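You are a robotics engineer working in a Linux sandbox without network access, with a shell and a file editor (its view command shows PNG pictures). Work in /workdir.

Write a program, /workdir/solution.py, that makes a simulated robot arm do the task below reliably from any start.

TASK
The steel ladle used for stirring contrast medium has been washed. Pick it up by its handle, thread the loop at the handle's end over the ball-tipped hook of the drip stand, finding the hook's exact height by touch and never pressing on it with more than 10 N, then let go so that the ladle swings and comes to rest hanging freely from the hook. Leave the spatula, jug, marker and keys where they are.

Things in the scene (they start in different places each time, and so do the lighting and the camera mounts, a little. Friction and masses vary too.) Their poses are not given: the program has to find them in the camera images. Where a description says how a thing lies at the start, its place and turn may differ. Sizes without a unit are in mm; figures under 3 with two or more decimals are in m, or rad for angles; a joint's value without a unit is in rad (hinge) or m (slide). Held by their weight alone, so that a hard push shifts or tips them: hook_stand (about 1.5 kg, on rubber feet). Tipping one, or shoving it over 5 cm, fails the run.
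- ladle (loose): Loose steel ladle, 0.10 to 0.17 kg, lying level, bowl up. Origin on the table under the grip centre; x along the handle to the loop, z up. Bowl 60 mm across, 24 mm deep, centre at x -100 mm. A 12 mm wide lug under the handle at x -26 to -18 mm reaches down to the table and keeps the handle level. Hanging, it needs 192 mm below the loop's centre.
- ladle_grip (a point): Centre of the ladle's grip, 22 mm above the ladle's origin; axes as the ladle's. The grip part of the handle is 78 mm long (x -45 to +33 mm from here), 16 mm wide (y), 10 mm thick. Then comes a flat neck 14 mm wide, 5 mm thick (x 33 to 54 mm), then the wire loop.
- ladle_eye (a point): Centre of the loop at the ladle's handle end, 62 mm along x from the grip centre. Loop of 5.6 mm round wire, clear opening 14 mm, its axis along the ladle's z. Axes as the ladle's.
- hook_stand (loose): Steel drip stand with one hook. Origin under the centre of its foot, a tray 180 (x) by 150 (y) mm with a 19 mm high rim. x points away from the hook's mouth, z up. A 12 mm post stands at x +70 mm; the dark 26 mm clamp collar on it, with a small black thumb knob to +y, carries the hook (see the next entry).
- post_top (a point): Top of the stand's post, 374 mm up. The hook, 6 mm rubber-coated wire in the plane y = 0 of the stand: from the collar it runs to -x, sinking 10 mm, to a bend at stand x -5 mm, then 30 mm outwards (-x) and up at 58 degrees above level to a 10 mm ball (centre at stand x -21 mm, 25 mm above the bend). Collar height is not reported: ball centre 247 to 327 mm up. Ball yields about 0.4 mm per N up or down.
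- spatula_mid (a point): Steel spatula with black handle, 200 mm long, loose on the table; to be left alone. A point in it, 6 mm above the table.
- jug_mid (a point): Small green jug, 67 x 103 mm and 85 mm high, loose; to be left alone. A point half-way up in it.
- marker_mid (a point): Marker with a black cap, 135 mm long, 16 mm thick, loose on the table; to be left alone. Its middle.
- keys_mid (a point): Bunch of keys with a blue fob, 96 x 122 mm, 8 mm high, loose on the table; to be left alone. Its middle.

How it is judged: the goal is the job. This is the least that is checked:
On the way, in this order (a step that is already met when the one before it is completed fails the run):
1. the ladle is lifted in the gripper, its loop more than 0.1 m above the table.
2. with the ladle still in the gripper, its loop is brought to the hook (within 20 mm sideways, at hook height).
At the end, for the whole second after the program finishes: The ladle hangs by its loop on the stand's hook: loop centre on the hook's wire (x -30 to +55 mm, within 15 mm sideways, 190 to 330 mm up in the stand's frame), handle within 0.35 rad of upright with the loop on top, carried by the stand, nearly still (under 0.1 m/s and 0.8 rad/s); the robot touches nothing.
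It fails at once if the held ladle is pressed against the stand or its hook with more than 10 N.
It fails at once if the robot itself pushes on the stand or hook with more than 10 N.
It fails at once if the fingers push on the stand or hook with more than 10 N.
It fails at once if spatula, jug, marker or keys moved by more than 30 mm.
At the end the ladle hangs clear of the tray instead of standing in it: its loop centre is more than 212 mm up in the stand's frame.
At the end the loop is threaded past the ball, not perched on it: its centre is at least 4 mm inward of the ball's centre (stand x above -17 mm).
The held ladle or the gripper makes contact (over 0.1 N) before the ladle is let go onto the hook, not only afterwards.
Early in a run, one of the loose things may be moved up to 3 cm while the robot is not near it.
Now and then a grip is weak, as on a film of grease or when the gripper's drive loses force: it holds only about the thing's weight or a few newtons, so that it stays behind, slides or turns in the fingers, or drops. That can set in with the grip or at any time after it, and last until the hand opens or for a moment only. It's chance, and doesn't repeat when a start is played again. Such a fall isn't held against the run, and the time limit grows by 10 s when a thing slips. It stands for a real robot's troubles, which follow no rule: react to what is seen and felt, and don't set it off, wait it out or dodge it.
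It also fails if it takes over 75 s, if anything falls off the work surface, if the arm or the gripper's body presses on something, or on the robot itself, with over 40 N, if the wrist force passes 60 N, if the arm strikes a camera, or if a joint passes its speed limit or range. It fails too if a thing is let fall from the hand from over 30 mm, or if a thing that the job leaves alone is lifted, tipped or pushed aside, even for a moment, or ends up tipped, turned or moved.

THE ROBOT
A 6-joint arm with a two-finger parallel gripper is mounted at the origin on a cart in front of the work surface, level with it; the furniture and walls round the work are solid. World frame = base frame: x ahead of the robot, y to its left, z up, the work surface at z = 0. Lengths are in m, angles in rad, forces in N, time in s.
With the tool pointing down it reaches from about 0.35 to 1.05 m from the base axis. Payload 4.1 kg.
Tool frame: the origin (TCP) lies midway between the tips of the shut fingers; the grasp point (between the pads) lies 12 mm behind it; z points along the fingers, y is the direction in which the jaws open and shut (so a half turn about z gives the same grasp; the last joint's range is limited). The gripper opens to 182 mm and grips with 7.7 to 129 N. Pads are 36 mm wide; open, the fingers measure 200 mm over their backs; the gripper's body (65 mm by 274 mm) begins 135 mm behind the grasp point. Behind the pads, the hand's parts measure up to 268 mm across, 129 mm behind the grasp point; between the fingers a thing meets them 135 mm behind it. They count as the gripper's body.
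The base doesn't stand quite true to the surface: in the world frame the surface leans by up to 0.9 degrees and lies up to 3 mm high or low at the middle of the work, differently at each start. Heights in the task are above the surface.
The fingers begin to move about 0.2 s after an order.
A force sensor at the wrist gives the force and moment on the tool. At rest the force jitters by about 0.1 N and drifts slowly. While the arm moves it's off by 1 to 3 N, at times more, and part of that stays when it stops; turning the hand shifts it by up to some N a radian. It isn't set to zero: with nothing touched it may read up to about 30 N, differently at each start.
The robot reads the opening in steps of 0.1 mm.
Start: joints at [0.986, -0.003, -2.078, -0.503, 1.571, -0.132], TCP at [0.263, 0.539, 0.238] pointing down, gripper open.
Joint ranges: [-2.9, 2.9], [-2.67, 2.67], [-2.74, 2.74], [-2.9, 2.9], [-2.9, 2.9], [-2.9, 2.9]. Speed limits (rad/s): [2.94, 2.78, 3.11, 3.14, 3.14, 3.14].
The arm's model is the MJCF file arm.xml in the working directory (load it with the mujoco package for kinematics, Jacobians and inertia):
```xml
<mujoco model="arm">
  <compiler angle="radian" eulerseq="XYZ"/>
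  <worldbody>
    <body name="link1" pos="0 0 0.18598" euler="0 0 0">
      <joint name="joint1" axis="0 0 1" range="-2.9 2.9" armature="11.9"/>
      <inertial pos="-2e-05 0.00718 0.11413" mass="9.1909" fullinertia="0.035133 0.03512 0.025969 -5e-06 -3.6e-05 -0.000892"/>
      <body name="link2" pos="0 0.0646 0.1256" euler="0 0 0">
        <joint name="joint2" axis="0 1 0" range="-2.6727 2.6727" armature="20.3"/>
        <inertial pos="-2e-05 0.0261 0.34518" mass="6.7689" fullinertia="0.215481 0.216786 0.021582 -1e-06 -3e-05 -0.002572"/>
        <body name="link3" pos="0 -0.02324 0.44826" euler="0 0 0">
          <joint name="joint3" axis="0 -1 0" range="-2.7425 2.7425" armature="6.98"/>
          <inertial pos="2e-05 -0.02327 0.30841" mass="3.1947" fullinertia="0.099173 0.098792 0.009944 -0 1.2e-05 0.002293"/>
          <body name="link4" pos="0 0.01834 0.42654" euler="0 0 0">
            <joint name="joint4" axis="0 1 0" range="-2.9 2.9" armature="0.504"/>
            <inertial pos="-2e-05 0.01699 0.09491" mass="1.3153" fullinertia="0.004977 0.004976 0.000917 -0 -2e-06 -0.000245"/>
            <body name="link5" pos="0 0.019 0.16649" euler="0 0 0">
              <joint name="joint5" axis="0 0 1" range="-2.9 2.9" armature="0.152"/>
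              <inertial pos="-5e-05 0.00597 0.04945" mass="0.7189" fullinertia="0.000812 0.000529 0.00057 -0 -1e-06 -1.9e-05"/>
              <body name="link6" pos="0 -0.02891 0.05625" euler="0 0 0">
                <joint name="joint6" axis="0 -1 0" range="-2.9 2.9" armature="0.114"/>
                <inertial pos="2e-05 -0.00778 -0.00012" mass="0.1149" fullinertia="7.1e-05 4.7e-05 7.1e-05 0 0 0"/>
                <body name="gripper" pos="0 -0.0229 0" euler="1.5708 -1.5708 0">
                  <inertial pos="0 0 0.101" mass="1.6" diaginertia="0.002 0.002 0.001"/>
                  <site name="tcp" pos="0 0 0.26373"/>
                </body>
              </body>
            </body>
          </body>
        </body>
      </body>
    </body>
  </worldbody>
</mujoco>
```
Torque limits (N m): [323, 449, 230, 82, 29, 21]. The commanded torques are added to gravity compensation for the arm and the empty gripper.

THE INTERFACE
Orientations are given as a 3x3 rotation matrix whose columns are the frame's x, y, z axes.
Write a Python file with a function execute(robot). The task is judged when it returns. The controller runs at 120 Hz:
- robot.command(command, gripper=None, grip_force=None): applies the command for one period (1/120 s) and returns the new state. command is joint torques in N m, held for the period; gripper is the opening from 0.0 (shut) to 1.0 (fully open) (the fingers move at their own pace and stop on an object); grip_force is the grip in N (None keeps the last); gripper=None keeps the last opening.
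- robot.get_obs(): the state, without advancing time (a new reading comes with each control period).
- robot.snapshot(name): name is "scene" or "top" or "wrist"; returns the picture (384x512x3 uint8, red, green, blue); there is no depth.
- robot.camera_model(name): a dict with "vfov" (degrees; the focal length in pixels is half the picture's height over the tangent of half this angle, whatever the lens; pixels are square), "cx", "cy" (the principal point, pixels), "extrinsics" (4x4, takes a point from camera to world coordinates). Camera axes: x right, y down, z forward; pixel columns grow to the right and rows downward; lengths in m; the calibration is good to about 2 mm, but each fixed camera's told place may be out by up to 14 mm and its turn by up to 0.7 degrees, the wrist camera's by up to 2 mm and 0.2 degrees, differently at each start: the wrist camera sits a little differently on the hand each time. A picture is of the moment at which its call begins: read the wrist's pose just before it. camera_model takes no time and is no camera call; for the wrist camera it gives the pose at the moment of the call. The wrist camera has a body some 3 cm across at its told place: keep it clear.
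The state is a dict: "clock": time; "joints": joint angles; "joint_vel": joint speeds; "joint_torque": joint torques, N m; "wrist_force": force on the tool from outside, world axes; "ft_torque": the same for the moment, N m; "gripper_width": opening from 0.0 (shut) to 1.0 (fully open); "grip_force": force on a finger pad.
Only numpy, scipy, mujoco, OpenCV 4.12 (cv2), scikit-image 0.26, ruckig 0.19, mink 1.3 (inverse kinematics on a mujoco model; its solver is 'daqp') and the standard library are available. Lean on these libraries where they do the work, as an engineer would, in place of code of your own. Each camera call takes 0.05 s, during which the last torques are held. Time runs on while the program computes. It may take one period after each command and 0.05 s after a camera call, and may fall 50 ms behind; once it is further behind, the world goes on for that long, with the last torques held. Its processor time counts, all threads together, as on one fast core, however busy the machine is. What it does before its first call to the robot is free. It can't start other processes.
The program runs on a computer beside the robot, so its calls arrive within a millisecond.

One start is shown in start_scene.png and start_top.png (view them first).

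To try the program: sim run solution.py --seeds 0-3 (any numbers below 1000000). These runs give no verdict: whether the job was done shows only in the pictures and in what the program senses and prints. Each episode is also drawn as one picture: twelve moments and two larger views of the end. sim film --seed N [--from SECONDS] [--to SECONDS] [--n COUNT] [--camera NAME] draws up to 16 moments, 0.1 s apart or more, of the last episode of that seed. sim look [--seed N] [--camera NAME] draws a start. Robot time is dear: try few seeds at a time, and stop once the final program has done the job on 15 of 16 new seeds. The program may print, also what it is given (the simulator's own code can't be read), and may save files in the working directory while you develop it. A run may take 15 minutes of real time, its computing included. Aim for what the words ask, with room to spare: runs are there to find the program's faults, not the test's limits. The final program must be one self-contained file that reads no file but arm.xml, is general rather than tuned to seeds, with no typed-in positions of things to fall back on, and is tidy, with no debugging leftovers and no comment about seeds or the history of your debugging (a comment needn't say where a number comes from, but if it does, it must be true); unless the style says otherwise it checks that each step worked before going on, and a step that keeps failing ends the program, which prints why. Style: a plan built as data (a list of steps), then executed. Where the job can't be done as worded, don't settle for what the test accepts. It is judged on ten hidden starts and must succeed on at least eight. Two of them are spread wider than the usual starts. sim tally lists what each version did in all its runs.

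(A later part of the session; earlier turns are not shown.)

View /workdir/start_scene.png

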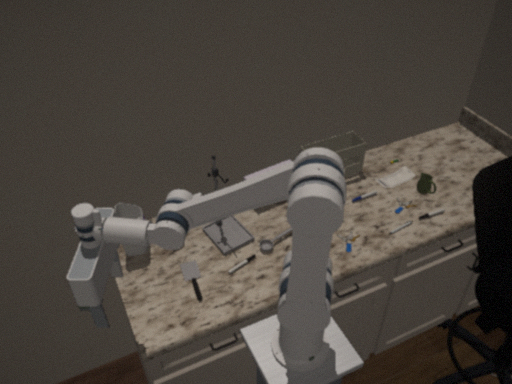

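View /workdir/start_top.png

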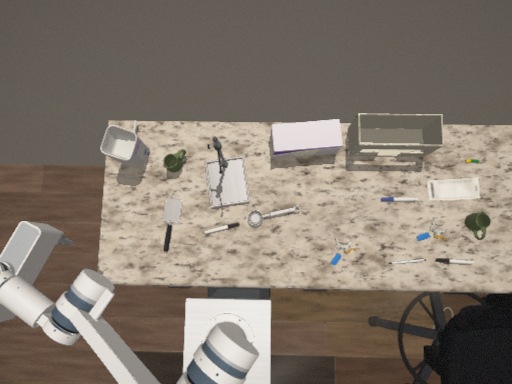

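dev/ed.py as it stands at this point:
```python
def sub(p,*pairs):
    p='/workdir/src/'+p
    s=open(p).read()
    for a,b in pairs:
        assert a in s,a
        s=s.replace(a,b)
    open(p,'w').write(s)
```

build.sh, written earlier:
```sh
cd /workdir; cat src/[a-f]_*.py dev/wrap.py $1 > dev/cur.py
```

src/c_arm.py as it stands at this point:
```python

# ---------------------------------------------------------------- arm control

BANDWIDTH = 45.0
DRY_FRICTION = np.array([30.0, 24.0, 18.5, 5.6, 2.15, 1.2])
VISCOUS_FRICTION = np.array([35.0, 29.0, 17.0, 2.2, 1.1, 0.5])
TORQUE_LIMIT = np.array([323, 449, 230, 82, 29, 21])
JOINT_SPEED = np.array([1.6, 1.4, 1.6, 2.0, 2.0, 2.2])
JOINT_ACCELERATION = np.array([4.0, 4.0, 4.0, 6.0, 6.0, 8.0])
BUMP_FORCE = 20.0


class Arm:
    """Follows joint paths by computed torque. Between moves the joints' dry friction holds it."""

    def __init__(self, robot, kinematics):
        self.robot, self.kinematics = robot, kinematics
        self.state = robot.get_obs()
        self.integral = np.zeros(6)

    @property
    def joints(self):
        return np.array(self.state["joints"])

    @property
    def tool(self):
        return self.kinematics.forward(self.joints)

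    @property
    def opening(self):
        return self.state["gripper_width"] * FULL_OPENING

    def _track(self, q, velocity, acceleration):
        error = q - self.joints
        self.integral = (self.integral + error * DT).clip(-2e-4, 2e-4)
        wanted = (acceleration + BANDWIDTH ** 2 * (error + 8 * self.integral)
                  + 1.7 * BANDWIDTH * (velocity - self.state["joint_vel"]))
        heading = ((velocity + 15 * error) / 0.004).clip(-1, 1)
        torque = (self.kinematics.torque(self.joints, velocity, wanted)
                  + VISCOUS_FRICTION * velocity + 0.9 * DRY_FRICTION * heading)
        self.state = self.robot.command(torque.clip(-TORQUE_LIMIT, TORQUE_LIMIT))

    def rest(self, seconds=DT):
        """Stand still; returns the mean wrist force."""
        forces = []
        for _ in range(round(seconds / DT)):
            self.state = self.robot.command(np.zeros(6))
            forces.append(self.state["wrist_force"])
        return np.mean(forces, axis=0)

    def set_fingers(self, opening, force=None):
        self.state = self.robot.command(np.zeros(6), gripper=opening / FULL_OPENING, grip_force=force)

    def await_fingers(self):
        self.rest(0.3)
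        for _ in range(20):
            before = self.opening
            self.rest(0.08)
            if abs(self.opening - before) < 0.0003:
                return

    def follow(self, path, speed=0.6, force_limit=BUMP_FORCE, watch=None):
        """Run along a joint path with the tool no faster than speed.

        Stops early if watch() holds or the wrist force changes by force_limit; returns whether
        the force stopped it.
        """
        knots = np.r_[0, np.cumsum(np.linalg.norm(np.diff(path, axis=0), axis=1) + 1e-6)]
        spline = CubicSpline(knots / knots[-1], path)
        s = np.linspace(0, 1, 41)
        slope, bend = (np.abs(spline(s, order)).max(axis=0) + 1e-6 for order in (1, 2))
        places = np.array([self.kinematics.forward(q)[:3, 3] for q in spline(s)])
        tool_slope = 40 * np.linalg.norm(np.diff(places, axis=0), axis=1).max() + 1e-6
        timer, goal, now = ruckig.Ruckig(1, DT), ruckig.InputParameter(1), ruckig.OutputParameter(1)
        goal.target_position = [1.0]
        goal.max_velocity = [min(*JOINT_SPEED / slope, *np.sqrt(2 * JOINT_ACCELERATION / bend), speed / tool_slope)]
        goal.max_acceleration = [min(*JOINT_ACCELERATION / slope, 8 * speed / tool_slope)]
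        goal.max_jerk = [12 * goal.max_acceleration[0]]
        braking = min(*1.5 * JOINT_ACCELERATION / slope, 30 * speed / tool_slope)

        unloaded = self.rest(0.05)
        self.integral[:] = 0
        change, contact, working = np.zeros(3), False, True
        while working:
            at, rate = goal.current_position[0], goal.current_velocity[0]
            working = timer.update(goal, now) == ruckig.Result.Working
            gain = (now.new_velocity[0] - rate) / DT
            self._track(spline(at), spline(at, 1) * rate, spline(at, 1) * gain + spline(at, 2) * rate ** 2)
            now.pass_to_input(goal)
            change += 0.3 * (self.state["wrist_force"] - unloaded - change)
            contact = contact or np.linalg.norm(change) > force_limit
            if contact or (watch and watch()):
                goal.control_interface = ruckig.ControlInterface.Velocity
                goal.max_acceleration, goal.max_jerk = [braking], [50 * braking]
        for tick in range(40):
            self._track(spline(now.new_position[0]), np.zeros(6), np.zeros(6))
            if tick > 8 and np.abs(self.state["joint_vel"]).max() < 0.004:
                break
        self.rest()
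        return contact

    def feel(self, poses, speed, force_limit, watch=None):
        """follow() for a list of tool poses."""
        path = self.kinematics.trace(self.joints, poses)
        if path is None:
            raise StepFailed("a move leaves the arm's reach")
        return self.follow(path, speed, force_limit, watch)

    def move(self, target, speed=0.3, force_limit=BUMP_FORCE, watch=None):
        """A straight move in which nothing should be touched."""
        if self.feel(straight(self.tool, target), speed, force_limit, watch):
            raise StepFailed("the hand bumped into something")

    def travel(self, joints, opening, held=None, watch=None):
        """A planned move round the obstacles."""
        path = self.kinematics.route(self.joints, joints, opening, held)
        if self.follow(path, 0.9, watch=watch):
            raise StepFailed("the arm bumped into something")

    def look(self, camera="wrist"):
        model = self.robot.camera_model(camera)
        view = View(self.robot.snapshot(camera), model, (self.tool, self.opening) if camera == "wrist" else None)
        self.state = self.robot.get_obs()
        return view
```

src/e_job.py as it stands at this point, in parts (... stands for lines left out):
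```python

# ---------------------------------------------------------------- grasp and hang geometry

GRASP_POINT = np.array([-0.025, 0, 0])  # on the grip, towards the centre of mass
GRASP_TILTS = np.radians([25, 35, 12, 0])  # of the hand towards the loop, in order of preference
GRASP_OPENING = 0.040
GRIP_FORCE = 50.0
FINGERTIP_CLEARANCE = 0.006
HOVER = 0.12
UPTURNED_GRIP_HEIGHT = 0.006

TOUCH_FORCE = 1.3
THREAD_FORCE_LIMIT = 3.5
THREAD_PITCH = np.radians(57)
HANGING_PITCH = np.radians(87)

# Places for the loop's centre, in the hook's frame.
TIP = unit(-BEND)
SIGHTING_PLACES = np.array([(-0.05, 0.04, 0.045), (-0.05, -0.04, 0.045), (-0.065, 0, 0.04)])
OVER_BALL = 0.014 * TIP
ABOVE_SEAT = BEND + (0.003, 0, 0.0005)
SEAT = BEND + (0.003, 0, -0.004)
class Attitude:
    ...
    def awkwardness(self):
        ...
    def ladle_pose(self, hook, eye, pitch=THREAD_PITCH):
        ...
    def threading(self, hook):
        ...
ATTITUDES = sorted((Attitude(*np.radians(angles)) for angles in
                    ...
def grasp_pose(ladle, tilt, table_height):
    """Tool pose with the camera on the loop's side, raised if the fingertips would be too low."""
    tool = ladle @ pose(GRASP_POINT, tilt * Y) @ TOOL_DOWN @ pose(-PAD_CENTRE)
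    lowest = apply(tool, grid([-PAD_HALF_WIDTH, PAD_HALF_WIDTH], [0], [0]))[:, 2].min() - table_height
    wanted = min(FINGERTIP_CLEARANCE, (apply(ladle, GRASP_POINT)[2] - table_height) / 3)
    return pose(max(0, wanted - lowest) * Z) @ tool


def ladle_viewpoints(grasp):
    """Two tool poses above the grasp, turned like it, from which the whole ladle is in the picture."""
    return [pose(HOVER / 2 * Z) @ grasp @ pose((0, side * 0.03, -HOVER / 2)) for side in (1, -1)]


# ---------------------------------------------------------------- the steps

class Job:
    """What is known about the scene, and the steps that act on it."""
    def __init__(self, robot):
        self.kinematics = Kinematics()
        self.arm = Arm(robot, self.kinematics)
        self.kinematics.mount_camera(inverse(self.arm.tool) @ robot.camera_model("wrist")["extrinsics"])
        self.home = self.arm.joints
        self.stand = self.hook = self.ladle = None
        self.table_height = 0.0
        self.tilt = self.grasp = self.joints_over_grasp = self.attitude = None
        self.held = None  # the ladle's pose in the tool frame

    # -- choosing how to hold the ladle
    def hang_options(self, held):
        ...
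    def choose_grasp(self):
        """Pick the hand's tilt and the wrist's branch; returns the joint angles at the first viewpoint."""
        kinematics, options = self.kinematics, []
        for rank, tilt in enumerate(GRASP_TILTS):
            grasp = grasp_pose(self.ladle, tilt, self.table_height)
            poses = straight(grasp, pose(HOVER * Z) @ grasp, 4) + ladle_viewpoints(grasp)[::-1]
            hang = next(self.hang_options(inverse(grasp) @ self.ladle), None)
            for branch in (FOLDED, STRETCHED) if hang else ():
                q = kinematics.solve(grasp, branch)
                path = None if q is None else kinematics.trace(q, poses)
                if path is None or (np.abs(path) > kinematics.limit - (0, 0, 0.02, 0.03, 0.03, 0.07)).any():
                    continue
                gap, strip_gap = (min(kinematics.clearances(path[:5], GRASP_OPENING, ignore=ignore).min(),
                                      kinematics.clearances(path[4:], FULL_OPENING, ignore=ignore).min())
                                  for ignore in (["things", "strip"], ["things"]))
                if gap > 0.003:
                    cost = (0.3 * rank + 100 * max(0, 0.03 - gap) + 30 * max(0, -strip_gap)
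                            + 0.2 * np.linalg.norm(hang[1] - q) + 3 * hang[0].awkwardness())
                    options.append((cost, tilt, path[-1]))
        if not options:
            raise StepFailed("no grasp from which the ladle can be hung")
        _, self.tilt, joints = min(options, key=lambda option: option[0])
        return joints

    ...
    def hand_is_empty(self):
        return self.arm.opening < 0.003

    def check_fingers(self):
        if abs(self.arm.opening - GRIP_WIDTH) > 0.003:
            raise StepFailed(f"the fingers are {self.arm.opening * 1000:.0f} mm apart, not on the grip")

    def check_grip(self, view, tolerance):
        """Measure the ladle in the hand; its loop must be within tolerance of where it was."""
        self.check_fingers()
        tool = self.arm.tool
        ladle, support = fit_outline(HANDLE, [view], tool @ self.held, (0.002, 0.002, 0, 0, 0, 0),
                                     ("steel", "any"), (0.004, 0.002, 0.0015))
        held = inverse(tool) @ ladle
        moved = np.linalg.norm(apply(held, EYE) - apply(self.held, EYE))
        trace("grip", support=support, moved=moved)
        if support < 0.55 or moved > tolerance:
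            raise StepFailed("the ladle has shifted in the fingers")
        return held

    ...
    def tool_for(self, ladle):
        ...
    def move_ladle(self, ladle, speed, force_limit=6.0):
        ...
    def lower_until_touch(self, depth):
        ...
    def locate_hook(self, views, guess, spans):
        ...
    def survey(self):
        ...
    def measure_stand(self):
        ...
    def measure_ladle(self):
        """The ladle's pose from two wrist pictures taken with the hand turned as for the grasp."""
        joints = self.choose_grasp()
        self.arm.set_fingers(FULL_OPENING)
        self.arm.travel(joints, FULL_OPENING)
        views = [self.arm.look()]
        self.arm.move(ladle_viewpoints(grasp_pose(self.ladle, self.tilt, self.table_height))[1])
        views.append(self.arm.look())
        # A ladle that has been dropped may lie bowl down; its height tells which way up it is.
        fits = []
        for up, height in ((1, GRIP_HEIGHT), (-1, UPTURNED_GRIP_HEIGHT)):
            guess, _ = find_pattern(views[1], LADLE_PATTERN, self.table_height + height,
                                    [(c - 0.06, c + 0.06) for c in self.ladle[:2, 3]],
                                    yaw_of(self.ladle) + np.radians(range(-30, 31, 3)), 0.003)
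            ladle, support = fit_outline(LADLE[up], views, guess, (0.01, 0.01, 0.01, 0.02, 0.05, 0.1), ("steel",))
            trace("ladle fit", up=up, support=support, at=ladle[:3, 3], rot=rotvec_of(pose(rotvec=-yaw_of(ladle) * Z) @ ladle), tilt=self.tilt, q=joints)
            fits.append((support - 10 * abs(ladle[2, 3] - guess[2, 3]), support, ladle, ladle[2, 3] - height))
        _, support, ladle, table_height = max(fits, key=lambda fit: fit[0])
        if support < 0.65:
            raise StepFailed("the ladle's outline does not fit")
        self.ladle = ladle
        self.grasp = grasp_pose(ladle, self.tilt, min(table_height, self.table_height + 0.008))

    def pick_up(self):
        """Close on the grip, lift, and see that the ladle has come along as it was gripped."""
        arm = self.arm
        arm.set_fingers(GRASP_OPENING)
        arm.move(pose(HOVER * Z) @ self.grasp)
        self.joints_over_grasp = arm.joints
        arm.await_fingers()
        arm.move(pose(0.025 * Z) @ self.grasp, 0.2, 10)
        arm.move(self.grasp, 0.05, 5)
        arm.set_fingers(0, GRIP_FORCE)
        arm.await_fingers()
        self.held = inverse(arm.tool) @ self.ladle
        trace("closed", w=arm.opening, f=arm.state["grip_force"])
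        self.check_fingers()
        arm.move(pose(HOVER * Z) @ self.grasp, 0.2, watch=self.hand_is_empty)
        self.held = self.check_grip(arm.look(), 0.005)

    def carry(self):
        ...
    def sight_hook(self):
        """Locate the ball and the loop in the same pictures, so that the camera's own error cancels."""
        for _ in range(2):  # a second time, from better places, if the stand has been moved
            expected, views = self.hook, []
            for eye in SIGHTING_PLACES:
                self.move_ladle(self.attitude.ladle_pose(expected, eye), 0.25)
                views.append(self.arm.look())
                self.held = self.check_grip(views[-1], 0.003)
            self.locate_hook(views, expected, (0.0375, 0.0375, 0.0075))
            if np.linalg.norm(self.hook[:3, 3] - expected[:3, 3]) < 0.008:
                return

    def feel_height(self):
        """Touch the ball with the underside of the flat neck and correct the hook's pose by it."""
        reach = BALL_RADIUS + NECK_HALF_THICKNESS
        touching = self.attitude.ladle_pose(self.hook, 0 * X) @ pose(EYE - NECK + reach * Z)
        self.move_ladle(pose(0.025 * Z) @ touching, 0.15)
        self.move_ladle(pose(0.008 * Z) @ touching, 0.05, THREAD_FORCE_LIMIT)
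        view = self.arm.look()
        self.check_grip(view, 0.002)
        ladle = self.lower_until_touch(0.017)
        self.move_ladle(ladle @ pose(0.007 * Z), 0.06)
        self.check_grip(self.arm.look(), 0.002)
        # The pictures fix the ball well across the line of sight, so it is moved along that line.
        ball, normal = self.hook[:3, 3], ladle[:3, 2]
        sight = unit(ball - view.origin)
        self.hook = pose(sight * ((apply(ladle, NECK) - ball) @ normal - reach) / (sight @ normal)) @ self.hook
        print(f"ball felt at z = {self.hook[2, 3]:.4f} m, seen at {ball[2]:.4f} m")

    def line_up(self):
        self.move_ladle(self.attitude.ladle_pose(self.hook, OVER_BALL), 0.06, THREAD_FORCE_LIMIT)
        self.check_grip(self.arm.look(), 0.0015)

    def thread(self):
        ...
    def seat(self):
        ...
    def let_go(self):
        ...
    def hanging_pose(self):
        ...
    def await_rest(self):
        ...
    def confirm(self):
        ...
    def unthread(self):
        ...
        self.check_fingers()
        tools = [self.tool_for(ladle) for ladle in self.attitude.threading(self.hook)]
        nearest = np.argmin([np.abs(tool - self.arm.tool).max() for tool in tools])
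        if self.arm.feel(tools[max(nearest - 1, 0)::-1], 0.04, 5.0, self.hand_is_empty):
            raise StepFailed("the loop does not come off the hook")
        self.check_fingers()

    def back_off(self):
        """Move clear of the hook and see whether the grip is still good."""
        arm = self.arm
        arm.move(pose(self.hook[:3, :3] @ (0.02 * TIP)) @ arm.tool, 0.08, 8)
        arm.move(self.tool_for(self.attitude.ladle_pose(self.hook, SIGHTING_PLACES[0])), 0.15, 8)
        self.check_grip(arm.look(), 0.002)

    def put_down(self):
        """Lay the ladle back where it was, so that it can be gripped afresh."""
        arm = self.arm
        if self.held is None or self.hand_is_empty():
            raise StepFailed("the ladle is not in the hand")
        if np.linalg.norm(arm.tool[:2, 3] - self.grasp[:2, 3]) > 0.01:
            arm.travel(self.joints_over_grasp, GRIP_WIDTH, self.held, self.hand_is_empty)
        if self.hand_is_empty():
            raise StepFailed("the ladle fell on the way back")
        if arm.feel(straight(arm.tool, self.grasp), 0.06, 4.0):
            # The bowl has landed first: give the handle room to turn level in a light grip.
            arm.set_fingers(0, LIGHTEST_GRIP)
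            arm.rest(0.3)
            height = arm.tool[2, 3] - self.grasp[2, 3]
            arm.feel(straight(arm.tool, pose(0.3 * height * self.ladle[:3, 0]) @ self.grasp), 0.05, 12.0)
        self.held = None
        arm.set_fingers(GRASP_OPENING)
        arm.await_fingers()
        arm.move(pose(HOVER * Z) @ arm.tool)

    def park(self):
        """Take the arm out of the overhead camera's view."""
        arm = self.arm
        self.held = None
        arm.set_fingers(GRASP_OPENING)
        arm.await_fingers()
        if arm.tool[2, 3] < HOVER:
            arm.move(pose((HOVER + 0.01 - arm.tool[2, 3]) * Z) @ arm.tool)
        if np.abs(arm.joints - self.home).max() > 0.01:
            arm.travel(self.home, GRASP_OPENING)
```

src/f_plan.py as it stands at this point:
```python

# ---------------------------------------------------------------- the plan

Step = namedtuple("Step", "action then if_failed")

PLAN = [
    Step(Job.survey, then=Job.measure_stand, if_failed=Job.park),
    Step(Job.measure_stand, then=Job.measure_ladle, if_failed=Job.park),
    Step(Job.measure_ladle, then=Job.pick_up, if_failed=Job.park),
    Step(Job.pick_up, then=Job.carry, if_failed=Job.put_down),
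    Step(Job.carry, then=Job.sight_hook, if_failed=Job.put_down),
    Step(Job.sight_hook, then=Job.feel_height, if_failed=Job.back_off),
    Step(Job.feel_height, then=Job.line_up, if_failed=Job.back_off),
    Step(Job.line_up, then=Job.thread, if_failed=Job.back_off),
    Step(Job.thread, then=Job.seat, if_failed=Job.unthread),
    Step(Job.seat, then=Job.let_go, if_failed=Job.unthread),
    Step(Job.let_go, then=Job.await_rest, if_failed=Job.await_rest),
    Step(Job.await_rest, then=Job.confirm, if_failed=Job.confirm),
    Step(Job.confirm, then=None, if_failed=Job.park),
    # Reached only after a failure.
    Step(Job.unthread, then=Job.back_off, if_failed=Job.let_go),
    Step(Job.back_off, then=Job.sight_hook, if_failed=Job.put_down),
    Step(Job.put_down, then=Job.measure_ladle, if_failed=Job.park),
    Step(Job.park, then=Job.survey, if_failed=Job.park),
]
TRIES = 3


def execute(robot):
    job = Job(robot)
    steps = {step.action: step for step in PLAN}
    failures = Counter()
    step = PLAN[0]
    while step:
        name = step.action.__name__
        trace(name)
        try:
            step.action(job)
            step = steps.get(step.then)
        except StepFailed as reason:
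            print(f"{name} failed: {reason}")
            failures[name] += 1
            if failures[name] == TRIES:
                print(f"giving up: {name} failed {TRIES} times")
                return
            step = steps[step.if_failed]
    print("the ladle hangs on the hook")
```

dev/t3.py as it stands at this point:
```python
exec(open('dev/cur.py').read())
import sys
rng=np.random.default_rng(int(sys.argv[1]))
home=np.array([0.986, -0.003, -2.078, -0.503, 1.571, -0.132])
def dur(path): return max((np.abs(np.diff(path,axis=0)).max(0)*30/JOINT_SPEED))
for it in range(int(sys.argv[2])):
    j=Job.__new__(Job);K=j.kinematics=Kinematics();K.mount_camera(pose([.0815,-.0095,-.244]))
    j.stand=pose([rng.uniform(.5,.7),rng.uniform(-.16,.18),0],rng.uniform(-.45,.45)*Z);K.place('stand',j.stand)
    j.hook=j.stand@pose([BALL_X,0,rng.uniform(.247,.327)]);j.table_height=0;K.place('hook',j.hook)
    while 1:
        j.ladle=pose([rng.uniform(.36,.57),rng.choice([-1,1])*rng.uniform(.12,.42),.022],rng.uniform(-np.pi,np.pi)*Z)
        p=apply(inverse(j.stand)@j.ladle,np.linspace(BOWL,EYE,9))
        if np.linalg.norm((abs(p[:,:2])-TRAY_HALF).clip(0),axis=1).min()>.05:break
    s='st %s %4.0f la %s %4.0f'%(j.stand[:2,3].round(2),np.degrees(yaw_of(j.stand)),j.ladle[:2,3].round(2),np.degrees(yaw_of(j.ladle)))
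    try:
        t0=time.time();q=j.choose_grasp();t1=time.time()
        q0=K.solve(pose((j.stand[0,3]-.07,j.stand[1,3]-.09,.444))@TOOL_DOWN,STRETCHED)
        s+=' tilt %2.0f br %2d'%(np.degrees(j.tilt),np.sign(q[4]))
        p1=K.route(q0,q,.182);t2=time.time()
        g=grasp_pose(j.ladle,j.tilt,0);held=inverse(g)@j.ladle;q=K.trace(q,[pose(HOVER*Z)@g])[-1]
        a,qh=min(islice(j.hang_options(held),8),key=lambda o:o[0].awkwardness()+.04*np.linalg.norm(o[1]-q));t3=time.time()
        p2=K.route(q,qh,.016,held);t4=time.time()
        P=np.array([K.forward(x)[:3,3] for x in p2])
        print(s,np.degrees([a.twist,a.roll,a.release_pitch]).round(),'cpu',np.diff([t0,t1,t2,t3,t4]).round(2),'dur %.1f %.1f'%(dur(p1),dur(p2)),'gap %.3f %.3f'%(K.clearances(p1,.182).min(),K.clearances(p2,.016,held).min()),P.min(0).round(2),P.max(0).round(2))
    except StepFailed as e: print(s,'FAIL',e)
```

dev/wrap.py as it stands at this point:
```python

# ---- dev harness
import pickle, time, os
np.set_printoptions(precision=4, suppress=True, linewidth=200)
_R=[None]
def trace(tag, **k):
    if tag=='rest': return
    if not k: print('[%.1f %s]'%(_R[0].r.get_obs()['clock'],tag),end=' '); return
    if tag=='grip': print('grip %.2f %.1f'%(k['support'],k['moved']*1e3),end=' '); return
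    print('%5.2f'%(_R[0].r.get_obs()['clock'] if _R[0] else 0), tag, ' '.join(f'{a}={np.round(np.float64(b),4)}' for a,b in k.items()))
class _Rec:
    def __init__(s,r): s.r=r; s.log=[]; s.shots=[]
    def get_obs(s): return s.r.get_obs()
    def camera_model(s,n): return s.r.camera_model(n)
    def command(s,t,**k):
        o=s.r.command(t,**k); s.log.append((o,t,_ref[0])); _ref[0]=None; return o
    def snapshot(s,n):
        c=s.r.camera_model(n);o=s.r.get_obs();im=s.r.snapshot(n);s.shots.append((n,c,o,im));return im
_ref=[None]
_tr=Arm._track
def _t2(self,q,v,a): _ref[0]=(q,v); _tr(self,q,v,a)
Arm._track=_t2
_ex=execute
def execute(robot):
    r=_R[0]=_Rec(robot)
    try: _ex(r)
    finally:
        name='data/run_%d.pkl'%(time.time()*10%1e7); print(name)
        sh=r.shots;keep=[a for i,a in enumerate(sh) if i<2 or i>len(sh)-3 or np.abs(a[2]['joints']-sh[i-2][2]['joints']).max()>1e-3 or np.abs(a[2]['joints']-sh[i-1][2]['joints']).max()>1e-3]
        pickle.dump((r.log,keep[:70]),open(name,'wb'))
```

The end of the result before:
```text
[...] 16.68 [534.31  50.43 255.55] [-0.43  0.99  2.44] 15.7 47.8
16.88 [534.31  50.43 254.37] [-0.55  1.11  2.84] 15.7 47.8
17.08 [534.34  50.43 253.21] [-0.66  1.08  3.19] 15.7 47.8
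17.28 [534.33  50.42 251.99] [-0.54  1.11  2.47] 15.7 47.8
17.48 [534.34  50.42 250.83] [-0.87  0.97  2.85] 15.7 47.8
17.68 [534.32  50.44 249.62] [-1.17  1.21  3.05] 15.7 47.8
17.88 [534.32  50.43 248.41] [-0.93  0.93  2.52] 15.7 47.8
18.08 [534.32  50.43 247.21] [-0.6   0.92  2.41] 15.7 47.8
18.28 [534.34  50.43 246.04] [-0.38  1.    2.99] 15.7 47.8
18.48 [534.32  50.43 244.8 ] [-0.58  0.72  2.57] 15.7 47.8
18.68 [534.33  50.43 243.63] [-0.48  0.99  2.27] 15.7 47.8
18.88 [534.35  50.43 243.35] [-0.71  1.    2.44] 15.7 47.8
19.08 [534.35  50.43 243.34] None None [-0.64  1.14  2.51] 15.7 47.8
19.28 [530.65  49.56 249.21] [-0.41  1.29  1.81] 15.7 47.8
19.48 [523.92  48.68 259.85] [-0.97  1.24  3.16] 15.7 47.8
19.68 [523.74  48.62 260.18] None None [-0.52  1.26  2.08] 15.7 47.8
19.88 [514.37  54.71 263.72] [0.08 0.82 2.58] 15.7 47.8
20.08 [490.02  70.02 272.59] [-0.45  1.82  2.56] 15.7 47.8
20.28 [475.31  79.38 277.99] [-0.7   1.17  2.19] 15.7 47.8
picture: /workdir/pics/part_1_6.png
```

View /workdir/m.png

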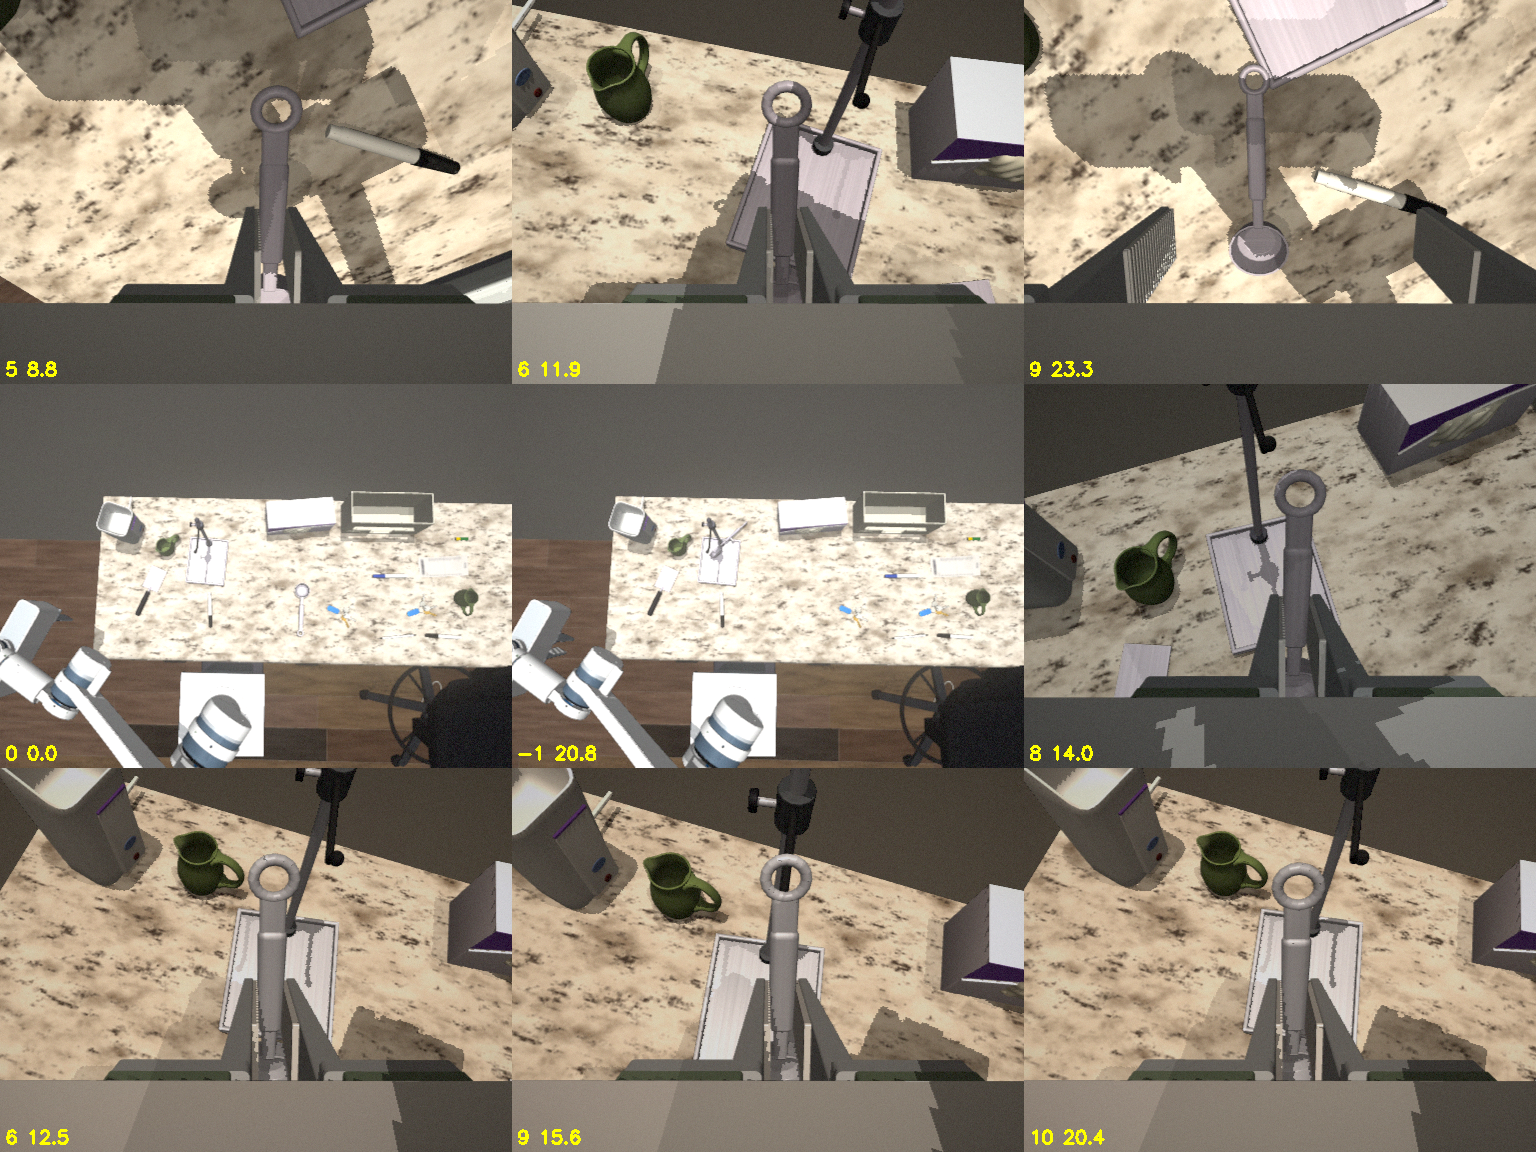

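```bash
cd /workdir; python - <<'E'
import sys;sys.path.insert(0,'/workdir/dev')
from ed import sub
sub('c_arm.py',
('''        self.integral = np.zeros(6)

''','''        self.integral = np.zeros(6)
        self.touching, self.unloaded = False, np.zeros(3)

'''),
('''        the force stopped it.
''','''        the force stopped it. A move that begins in contact may keep or shed that load.
'''),
('''        unloaded = self.rest(0.05)
''','''        force = self.rest(0.05)
        if not self.touching:
            self.unloaded = force
        change = force - self.unloaded
        force_limit = max(force_limit, np.linalg.norm(change) + 1.0)
'''),
('change, contact, working = np.zeros(3), False, True','self.touching, working = False, True'),
('- unloaded - change','- self.unloaded - change'),
('contact = contact or np','self.touching = self.touching or np'),
('if contact or (watch','if self.touching or (watch'),('return contact','return self.touching'))
sub('e_job.py',
('GRASP_OPENING = 0.040','GRASP_OPENING = 0.032'),
('UPTURNED_GRIP_HEIGHT = 0.006\n','UPTURNED_GRIP_HEIGHT = 0.006\nSLIP_TOLERANCE = 0.001\n'),
('def check_grip(self, view, tolerance):','def check_grip(self, view, tolerance=SLIP_TOLERANCE):'),
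('self.held = self.check_grip(views[-1], 0.003)','self.check_grip(views[-1])'),
('self.held = self.check_grip(arm.look(), 0.005)','self.held = self.check_grip(arm.look(), 0.003)\n        self.fresh_grip = True'),
('self.check_grip(view, 0.002)','self.check_grip(view)'),
('self.check_grip(self.arm.look(), 0.002)','self.check_grip(self.arm.look())'),
('self.check_grip(self.arm.look(), 0.0015)','self.check_grip(self.arm.look())'),
('''        self.move_ladle(pose(0.025 * Z) @ touching, 0.15)
        self.move_ladle(pose(0.008 * Z) @ touching, 0.05, THREAD_FORCE_LIMIT)
''','''        self.move_ladle(touching @ pose(0.02 * Z), 0.12)
        self.check_grip(self.arm.look())
        self.move_ladle(pose(0.009 * Z) @ touching, 0.025, THREAD_FORCE_LIMIT)
'''),('lower_until_touch(0.017)','lower_until_touch(0.018)'),
('OVER_BALL), 0.06,','OVER_BALL), 0.04,'),
('''        self.held = None  # the ladle's pose in the tool frame
''','''        self.held = None  # the ladle's pose in the tool frame
        self.fresh_grip = False  # no attempt at the hook has failed with this grip
'''),
('''def ladle_viewpoints(grasp):
    """Two tool poses above the grasp, turned like it, from which the whole ladle is in the picture."""
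    return [pose(HOVER / 2 * Z) @ grasp @ pose((0, side * 0.03, -HOVER / 2)) for side in (1, -1)]
''','''def ladle_viewpoints(grasp, aside):
    """Two tool poses above the grasp, turned like it, from which the whole ladle is in the picture."""
    return [pose(HOVER / 2 * Z) @ grasp @ pose((0, aside + side * 0.03, -HOVER / 2)) for side in (1, -1)]
'''),
('''returns the joint angles at the first viewpoint."""''','''returns the joint angles at the two viewpoints."""'''),
('''            poses = straight(grasp, pose(HOVER * Z) @ grasp, 4) + ladle_viewpoints(grasp)[::-1]
''',''),
('''            for branch in (FOLDED, STRETCHED) if hang else ():
''','''            for branch, aside in product((FOLDED, STRETCHED), (0, 0.03, -0.03)) if hang else ():
                poses = straight(grasp, pose(HOVER * Z) @ grasp, 4) + ladle_viewpoints(grasp, aside)
'''),
('''(0.3 * rank + 100 * max(0, 0.03 - gap) + 30 * max(0, -strip_gap)''','''(0.3 * rank + 5 * abs(aside) + 100 * max(0, 0.03 - gap) + 30 * max(0, -strip_gap)'''),
('options.append((cost, tilt, path[-1]))','options.append((cost, tilt, path[-2:]))'),
('''        joints = self.choose_grasp()
''','''        first, second = self.choose_grasp()
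'''),('self.arm.travel(joints, FULL_OPENING)','self.arm.travel(first, FULL_OPENING)'),
('self.arm.move(ladle_viewpoints(grasp_pose(self.ladle, self.tilt, self.table_height))[1])','self.arm.move(self.kinematics.forward(second))'),
('tilt=self.tilt, q=joints)','tilt=self.tilt, q=first)'),
)
s=open('src/e_job.py').read()
i=s.index("    def back_off");k=s.index("    def park")
s=s[:i]+'''    def back_off(self):
        """Move clear of the hook."""
        arm = self.arm
        arm.move(pose(self.hook[:3, :3] @ (0.02 * TIP)) @ arm.tool, 0.04, 5)
        arm.move(self.tool_for(self.attitude.ladle_pose(self.hook, SIGHTING_PLACES[-1])), 0.1, 5)

    def review_grip(self):
        """A grip gets one more attempt at the hook, if the ladle has not moved in it."""
        if not self.fresh_grip:
            raise StepFailed("two attempts with this grip have failed")
        self.fresh_grip = False
        self.check_grip(self.arm.look())

    def put_down(self):
        """Lay the ladle back where it was, so that it can be gripped afresh."""
        arm = self.arm
        if self.held is None or self.hand_is_empty():
            raise StepFailed("the ladle is not in the hand")
        if np.linalg.norm(arm.tool[:2, 3] - self.grasp[:2, 3]) > 0.01:
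            # Come back high if there is room: the ladle may be dangling from the fingers.
            joints = self.joints_over_grasp
            higher = self.kinematics.trace(joints, [pose((HOVER + 0.08) * Z) @ self.grasp])
            if higher is not None and self.kinematics.clearances(higher, GRIP_WIDTH, self.held).min() > 0.01:
                joints = higher[-1]
            arm.travel(joints, GRIP_WIDTH, self.held, self.hand_is_empty)
        landed = arm.feel(straight(arm.tool, self.grasp), 0.07, 3.5, self.hand_is_empty)
        if self.hand_is_empty():
            raise StepFailed("the ladle fell on the way back")
        height = arm.tool[2, 3] - self.grasp[2, 3]
        if landed and height > 0.004:
            # The bowl has landed first: in a light grip, lower the handle on an arc about the bowl.
            arm.set_fingers(0, LIGHTEST_GRIP)
            arm.rest(0.3)
            heights = np.linspace(height, 0, 7)
            radius = max(0.095, 1.02 * (height + GRIP_HEIGHT))
            run = np.sqrt(radius ** 2 - (heights + GRIP_HEIGHT) ** 2)
            shifts = np.outer((run - run[0]).clip(max=0.07), self.ladle[:3, 0]) + np.outer(heights, Z)
            arm.feel([pose(shift) @ self.grasp for shift in shifts[1:]], 0.05, 8.0)
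        self.held = None
        arm.set_fingers(GRASP_OPENING)
        arm.await_fingers()
        arm.move(pose(HOVER * Z) @ arm.tool)

'''+s[k:]
open('src/e_job.py','w').write(s)
sub('f_plan.py',('''    Step(Job.back_off, then=Job.sight_hook, if_failed=Job.put_down),
''','''    Step(Job.back_off, then=Job.review_grip, if_failed=Job.back_off),
    Step(Job.review_grip, then=Job.sight_hook, if_failed=Job.put_down),
'''))
s=open('dev/t3.py').read().replace("q=j.choose_grasp();","q=j.choose_grasp()[0];");open('dev/t3.py','w').write(s)
s=open('dev/wrap.py').read().replace("    if tag=='grip'","    if tag in('stand','closed') or k.get('up')==-1 and k['at'][2]>.014: return\n    k.pop('q',0);k.pop('local',0)\n    if tag=='grip'");open('dev/wrap.py','w').write(s)
E
cat > dev/faults.json <<'E'
{"0.903":["carry",0.9,0.5,24],"0.827":["carry",1.2,0.4,20],"0.702":["sight_hook",0.3,0.09,18],"0.703":["sight_hook",0.3,0.09,18],"0.890":["carry",1.3,0.8,24],"*":["closed",0.45,0.12,18]}
E
sh dev/build.sh dev/inj.py; sim run dev/cur.py --seeds 4-8 | cut -c1-260;  sh dev/build.sh; export OMP_NUM_THREADS=1; for i in 0 1 2 3; do python dev/t3.py $i 50 > /tmp/o$i & done; wait; cat /tmp/o? | grep -E "FAIL|gap (-|0.00)|gap [0-9.]+ (-|0.00)"
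```

```text
seed 4: ran (46.56 s, 2.28 s of it while the program computed)
  peaks (forces smoothed over 0.04 s; joint_speed as a share of its limit): {'wrist_N': 4.84, 'joint_speed': 0.7}
  printed:
    [0.0 survey] FAULT ['carry', 0.9, 0.5, 24]
     0.13 tray contrast=0.9031 at=[0.642 0.048 0.019] yaw=-0.2618
     0.27 ladle contrast=0.8718 at=[0.41  0.212 0.022] yaw=2.8798
    [0.3 measure_stand]  2.48 hook support=0.9889 ball=1.0 at=[0.6373 0.0496 0.2962] yaw=-0.2491
    [2.5 measure_ladle]  5.57 ladle fit up=1.0 support=0.9469 at=[0.4073 0.2257 0.0234] rot=[ 0.0013 -0.0045  0.    ] tilt=0.4363
    [5.6 pick_up] grip 0.98 0.3 [9.8 carry]  9.93 carry att=[-5. -4. 82.]
    carry failed: the fingers are 0 mm apart, not on the grip
    [11.9 put_down] put_down failed: the ladle is not in the hand
    [11.9 park] [14.8 survey] 15.00 ladle contrast=0.8319 at=[0.502 0.112 0.022] yaw=-2.1817
    [15.0 measure_stand] [15.0 measure_ladle] 18.90 ladle fit up=1.0 support=0.9469 at=[0.5123 0.1105 0.0232] rot=[-0.0064 -0.0062 -0.    ] tilt=0.6109
    [19.0 pick_up] grip 0.89 0.4 [23.2 carry] 23.19 carry att=[-5. -4. 82.]
    [25.3 sight_hook] grip 0.89 0.1 grip 0.94 0.0 grip 0.88 0.0 26.81 hook support=0.8496 ball=0.8116 at=[0.638  0.0495 0.2964] yaw=-0.2532
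    [26.8 feel_height] grip 0.83 0.2 grip 0.80 0.1 30.93 touch f=[-0.2328  1.0068  1.0348] down=0.0097
    grip 0.82 0.2 ball felt at z = 0.2962 m, seen at 0.2964 m
    [31.5 line_up] grip 0.80 0.2 [32.2 thread] [36.8 seat] 37.97 touch f=[-0.0013 -0.0721  1.8282] down=0.0043
    [38.0 let_go] [39.6 await_rest] [45.0 confirm] 45.07 hang support=0.7326 eye=[ 0.     -0.0002  0.0006] x=[ 0.053  -0.0153  0.9985]
    the ladle hangs on the hook
    data/run_2229100.pkl
seed 5: ran (52.38 s, 2.68 s of it while the program computed)
  peaks (forces smoothed over 0.04 s; joint_speed as a share of its limit): {'wrist_N': 13.68, 'joint_speed': 0.63}
  printed:
    [0.0 survey] FAULT ['carry', 1.2, 0.4, 20]
     0.12 tray contrast=0.8273 at=[ 0.63  -0.028  0.019] yaw=-0.0873
     0.24 ladle contrast=0.8547 at=[0.498 0.124 0.022] yaw=-0.6109
    [0.2 measure_stand]  2.53 hook support=0.9556 ball=0.913 at=[ 0.6139 -0.0298  0.2516] yaw=-0.123
    [2.5 measure_ladle]  4.57 ladle fit up=1.0 support=0.9425 at=[0.5177 0.1075 0.0225] rot=[ 0.0015  0.0081 -0.    ] tilt=0.4363
    [4.6 pick_up] grip 0.95 0.9 [8.9 carry]  9.01 carry att=[15.  4. 82.]
    [11.9 sight_hook] grip 0.27 1.7 sight_hook failed: the ladle has shifted in the fingers
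    [12.0 back_off] [13.7 review_grip] grip 0.30 1.4 review_grip failed: the ladle has shifted in the fingers
    [13.7 put_down] [22.0 measure_ladle] 23.67 ladle fit up=1.0 support=0.9513 at=[0.52   0.1129 0.0228] rot=[ 0.0045  0.0083 -0.    ] tilt=0.2094
    [23.7 pick_up] grip 0.97 1.0 [27.9 carry] 28.06 carry att=[20.  4. 82.]
    [31.3 sight_hook] grip 0.88 0.2 grip 0.84 0.4 grip 0.96 0.2 32.79 hook support=0.6148 ball=0.6377 at=[ 0.6143 -0.0292  0.252 ] yaw=-0.1238
    [32.8 feel_height] grip 0.91 0.3 grip 0.85 0.3 36.78 touch f=[-0.3956  0.1201  1.4878] down=0.0095
    grip 0.91 0.2 ball felt at z = 0.2521 m, seen at 0.2520 m
    [37.3 line_up] grip 0.88 0.3 [38.0 thread] [42.6 seat] 43.77 touch f=[0.1258 0.4155 1.8453] down=0.0038
    [43.8 let_go] [45.4 await_rest] [50.7 confirm] 50.78 hang support=0.6395 eye=[-0.0001  0.0006  0.0009] x=[0.051  0.0242 0.9984]
    the ladle hangs on the hook
    data/run_2229183.pkl
seed 6: ran (20.83 s, 1.89 s of it while the program computed)
  peaks (forces smoothed over 0.04 s; joint_speed as a share of its limit): {'wrist_N': 4.64, 'joint_speed': 0.56}
  printed:
    [0.0 survey] FAULT ['sight_hook', 0.3, 0.09, 18]
     0.12 tray contrast=0.7025 at=[0.574 0.068 0.019] yaw=-0.0873
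     0.24 ladle contrast=0.6712 at=[ 0.37  -0.304  0.022] yaw=3.1416
    [0.2 measure_stand]  2.45 hook support=0.9778 ball=1.0 at=[0.5609 0.0728 0.3305] yaw=-0.0693
    [2.5 measure_ladle]  6.21 ladle fit up=1.0 support=0.9513 at=[ 0.3527 -0.3029  0.0269] rot=[-0.0053 -0.0072 -0.    ] tilt=0.4363
    [6.3 pick_up] grip 0.92 0.8 [10.4 carry] 10.52 carry att=[-15.   0.  82.]
    [12.3 sight_hook] grip 0.71 1.3 sight_hook failed: the ladle has shifted in the fingers
    [12.3 back_off] [14.0 review_grip] review_grip failed: the fingers are 0 mm apart, not on the grip
    [14.1 put_down] put_down failed: the ladle is not in the hand
    [14.1 park] [17.7 survey] 17.84 ladle contrast=0.3979 at=[0.542 0.132 0.022] yaw=-0.0873
    [17.8 measure_stand] [17.8 measure_ladle] measure_ladle failed: no grasp from which the ladle can be hung
    [18.0 park] [18.4 survey] 18.55 ladle contrast=0.3907 at=[0.542 0.132 0.022] yaw=-0.0873
    [18.6 measure_stand] [18.6 measure_ladle] measure_ladle failed: no grasp from which the ladle can be hung
    [18.8 park] [19.2 survey] 19.29 ladle contrast=0.3914 at=[0.542 0.132 0.022] yaw=-0.0873
    [19.3 measure_stand] [19.3 measure_ladle] measure_ladle failed: no grasp from which the ladle can be hung
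    giving up: measure_ladle failed 3 times
    data/run_2228730.pkl
seed 7: ran (47.93 s, 2.95 s of it while the program computed)
  peaks (forces smoothed over 0.04 s; joint_speed as a share of its limit): {'wrist_N': 6.18, 'joint_speed': 0.7}
  printed:
    [0.0 survey] FAULT ['carry', 1.3, 0.8, 24]
     0.14 tray contrast=0.8902 at=[0.566 0.1   0.019] yaw=-0.1745
     0.28 ladle contrast=0.8555 at=[ 0.406 -0.356  0.022] yaw=-2.8798
    [0.3 measure_stand]  2.44 hook support=1.0 ball=1.0 at=[0.5406 0.1018 0.2762] yaw=-0.1585
    [2.4 measure_ladle]  4.76 ladle fit up=1.0 support=0.9469 at=[ 0.4032 -0.3545  0.0194] rot=[-0.0114  0.0144  0.0001] tilt=0.4363
    [4.8 pick_up] grip 0.94 0.3 [9.1 carry]  9.13 carry att=[-5. -4. 82.]
    carry failed: the fingers are 0 mm apart, not on the grip
    [12.0 put_down] put_down failed: the ladle is not in the hand
    [12.0 park] [14.2 survey] 14.36 ladle contrast=0.8694 at=[ 0.402 -0.116  0.022] yaw=0.2618
    [14.4 measure_stand] [14.4 measure_ladle] 17.26 ladle fit up=1.0 support=0.9558 at=[ 0.3943 -0.1169  0.0222] rot=[-0.0068 -0.0041 -0.    ] tilt=0.4363
    [17.3 pick_up] grip 0.88 0.3 [21.6 carry] 21.62 carry att=[-5. -4. 82.]
    [24.9 sight_hook] grip 0.80 0.2 grip 0.71 0.1 grip 0.80 0.3 26.51 hook support=0.605 ball=0.4783 at=[0.566  0.11   0.2722] yaw=-0.1608
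    grip 0.80 0.2 grip 0.68 0.2 grip 0.74 0.3 28.77 hook support=0.7634 ball=0.8116 at=[0.5641 0.1101 0.2754] yaw=-0.1594
    [28.8 feel_height] grip 0.73 0.2 grip 0.82 0.0 32.91 touch f=[-0.3954 -0.0424  1.5744] down=0.0104
    grip 0.74 0.1 ball felt at z = 0.2750 m, seen at 0.2754 m
    [33.5 line_up] grip 0.71 0.2 [34.1 thread] [38.7 seat] 39.94 touch f=[-0.1852 -0.1462  1.9357] down=0.0045
    [39.9 let_go] [41.6 await_rest] [46.4 confirm] 46.48 hang support=0.6977 eye=[ 0.     -0.0002  0.0008] x=[ 0.0371 -0.0339  0.9987]
    the ladle hangs on the hook
    data/run_2229202.pkl
seed 8: ran (39.88 s, 1.45 s of it while the program computed)
  peaks (forces smoothed over 0.04 s; joint_speed as a share of its limit): {'wrist_N': 6.49, 'joint_speed': 0.61}
  printed:
    [0.0 survey] FAULT ['closed', 0.45, 0.12, 18]
     0.05 tray contrast=0.8116 at=[0.594 0.064 0.019] yaw=0.1745
     0.17 ladle contrast=0.8777 at=[0.414 0.272 0.022] yaw=1.0472
    [0.2 measure_stand]  2.34 hook support=0.9889 ball=1.0 at=[0.5702 0.0654 0.3173] yaw=0.1735
    [2.3 measure_ladle]  4.54 ladle fit up=1.0 support=0.9602 at=[0.4295 0.2832 0.0224] rot=[-0.0061  0.0077  0.    ] tilt=0.4363
    [4.6 pick_up] pick_up failed: the fingers are 0 mm apart, not on the grip
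    [8.8 put_down] put_down failed: the ladle is not in the hand
    [8.8 park] [10.3 survey] 10.46 ladle contrast=0.8972 at=[0.414 0.3   0.022] yaw=0.2618
    [10.5 measure_stand] [10.5 measure_ladle] 12.48 ladle fit up=1.0 support=0.9602 at=[0.4141 0.3067 0.0227] rot=[ 0.0058  0.0078 -0.    ] tilt=0.4363
    [12.5 pick_up] grip 0.98 0.2 [16.7 carry] 16.70 carry att=[ 5.  4. 82.]
    [19.7 sight_hook] grip 0.92 0.1 grip 0.92 0.1 grip 0.82 0.1 21.20 hook support=0.7519 ball=0.7101 at=[0.5712 0.0655 0.3147] yaw=0.168
    [21.2 feel_height] grip 0.77 0.1 grip 0.79 0.1 24.76 touch f=[-0.5413 -0.156   1.7292] down=0.0067
    grip 0.80 0.1 ball felt at z = 0.3164 m, seen at 0.3147 m
    [25.3 line_up] grip 0.79 0.1 [26.1 thread] [30.6 seat] 31.92 touch f=[-0.1075  0.0068  1.7613] down=0.0051
    [31.9 let_go] [33.6 await_rest] [38.4 confirm] 38.46 hang support=0.686 eye=[0.     0.0001 0.0002] x=[0.0474 0.0147 0.9988]
    the ladle hangs on the hook
    data/run_2229506.pkl
seed 4 drawn, picture: /workdir/pics/film_24_4.png
seed 5 drawn, picture: /workdir/pics/film_24_5.png
seed 6 drawn, picture: /workdir/pics/film_24_6.png
seed 7 drawn, picture: /workdir/pics/film_24_7.png
seed 8 drawn, picture: /workdir/pics/film_24_8.png
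5 run
```

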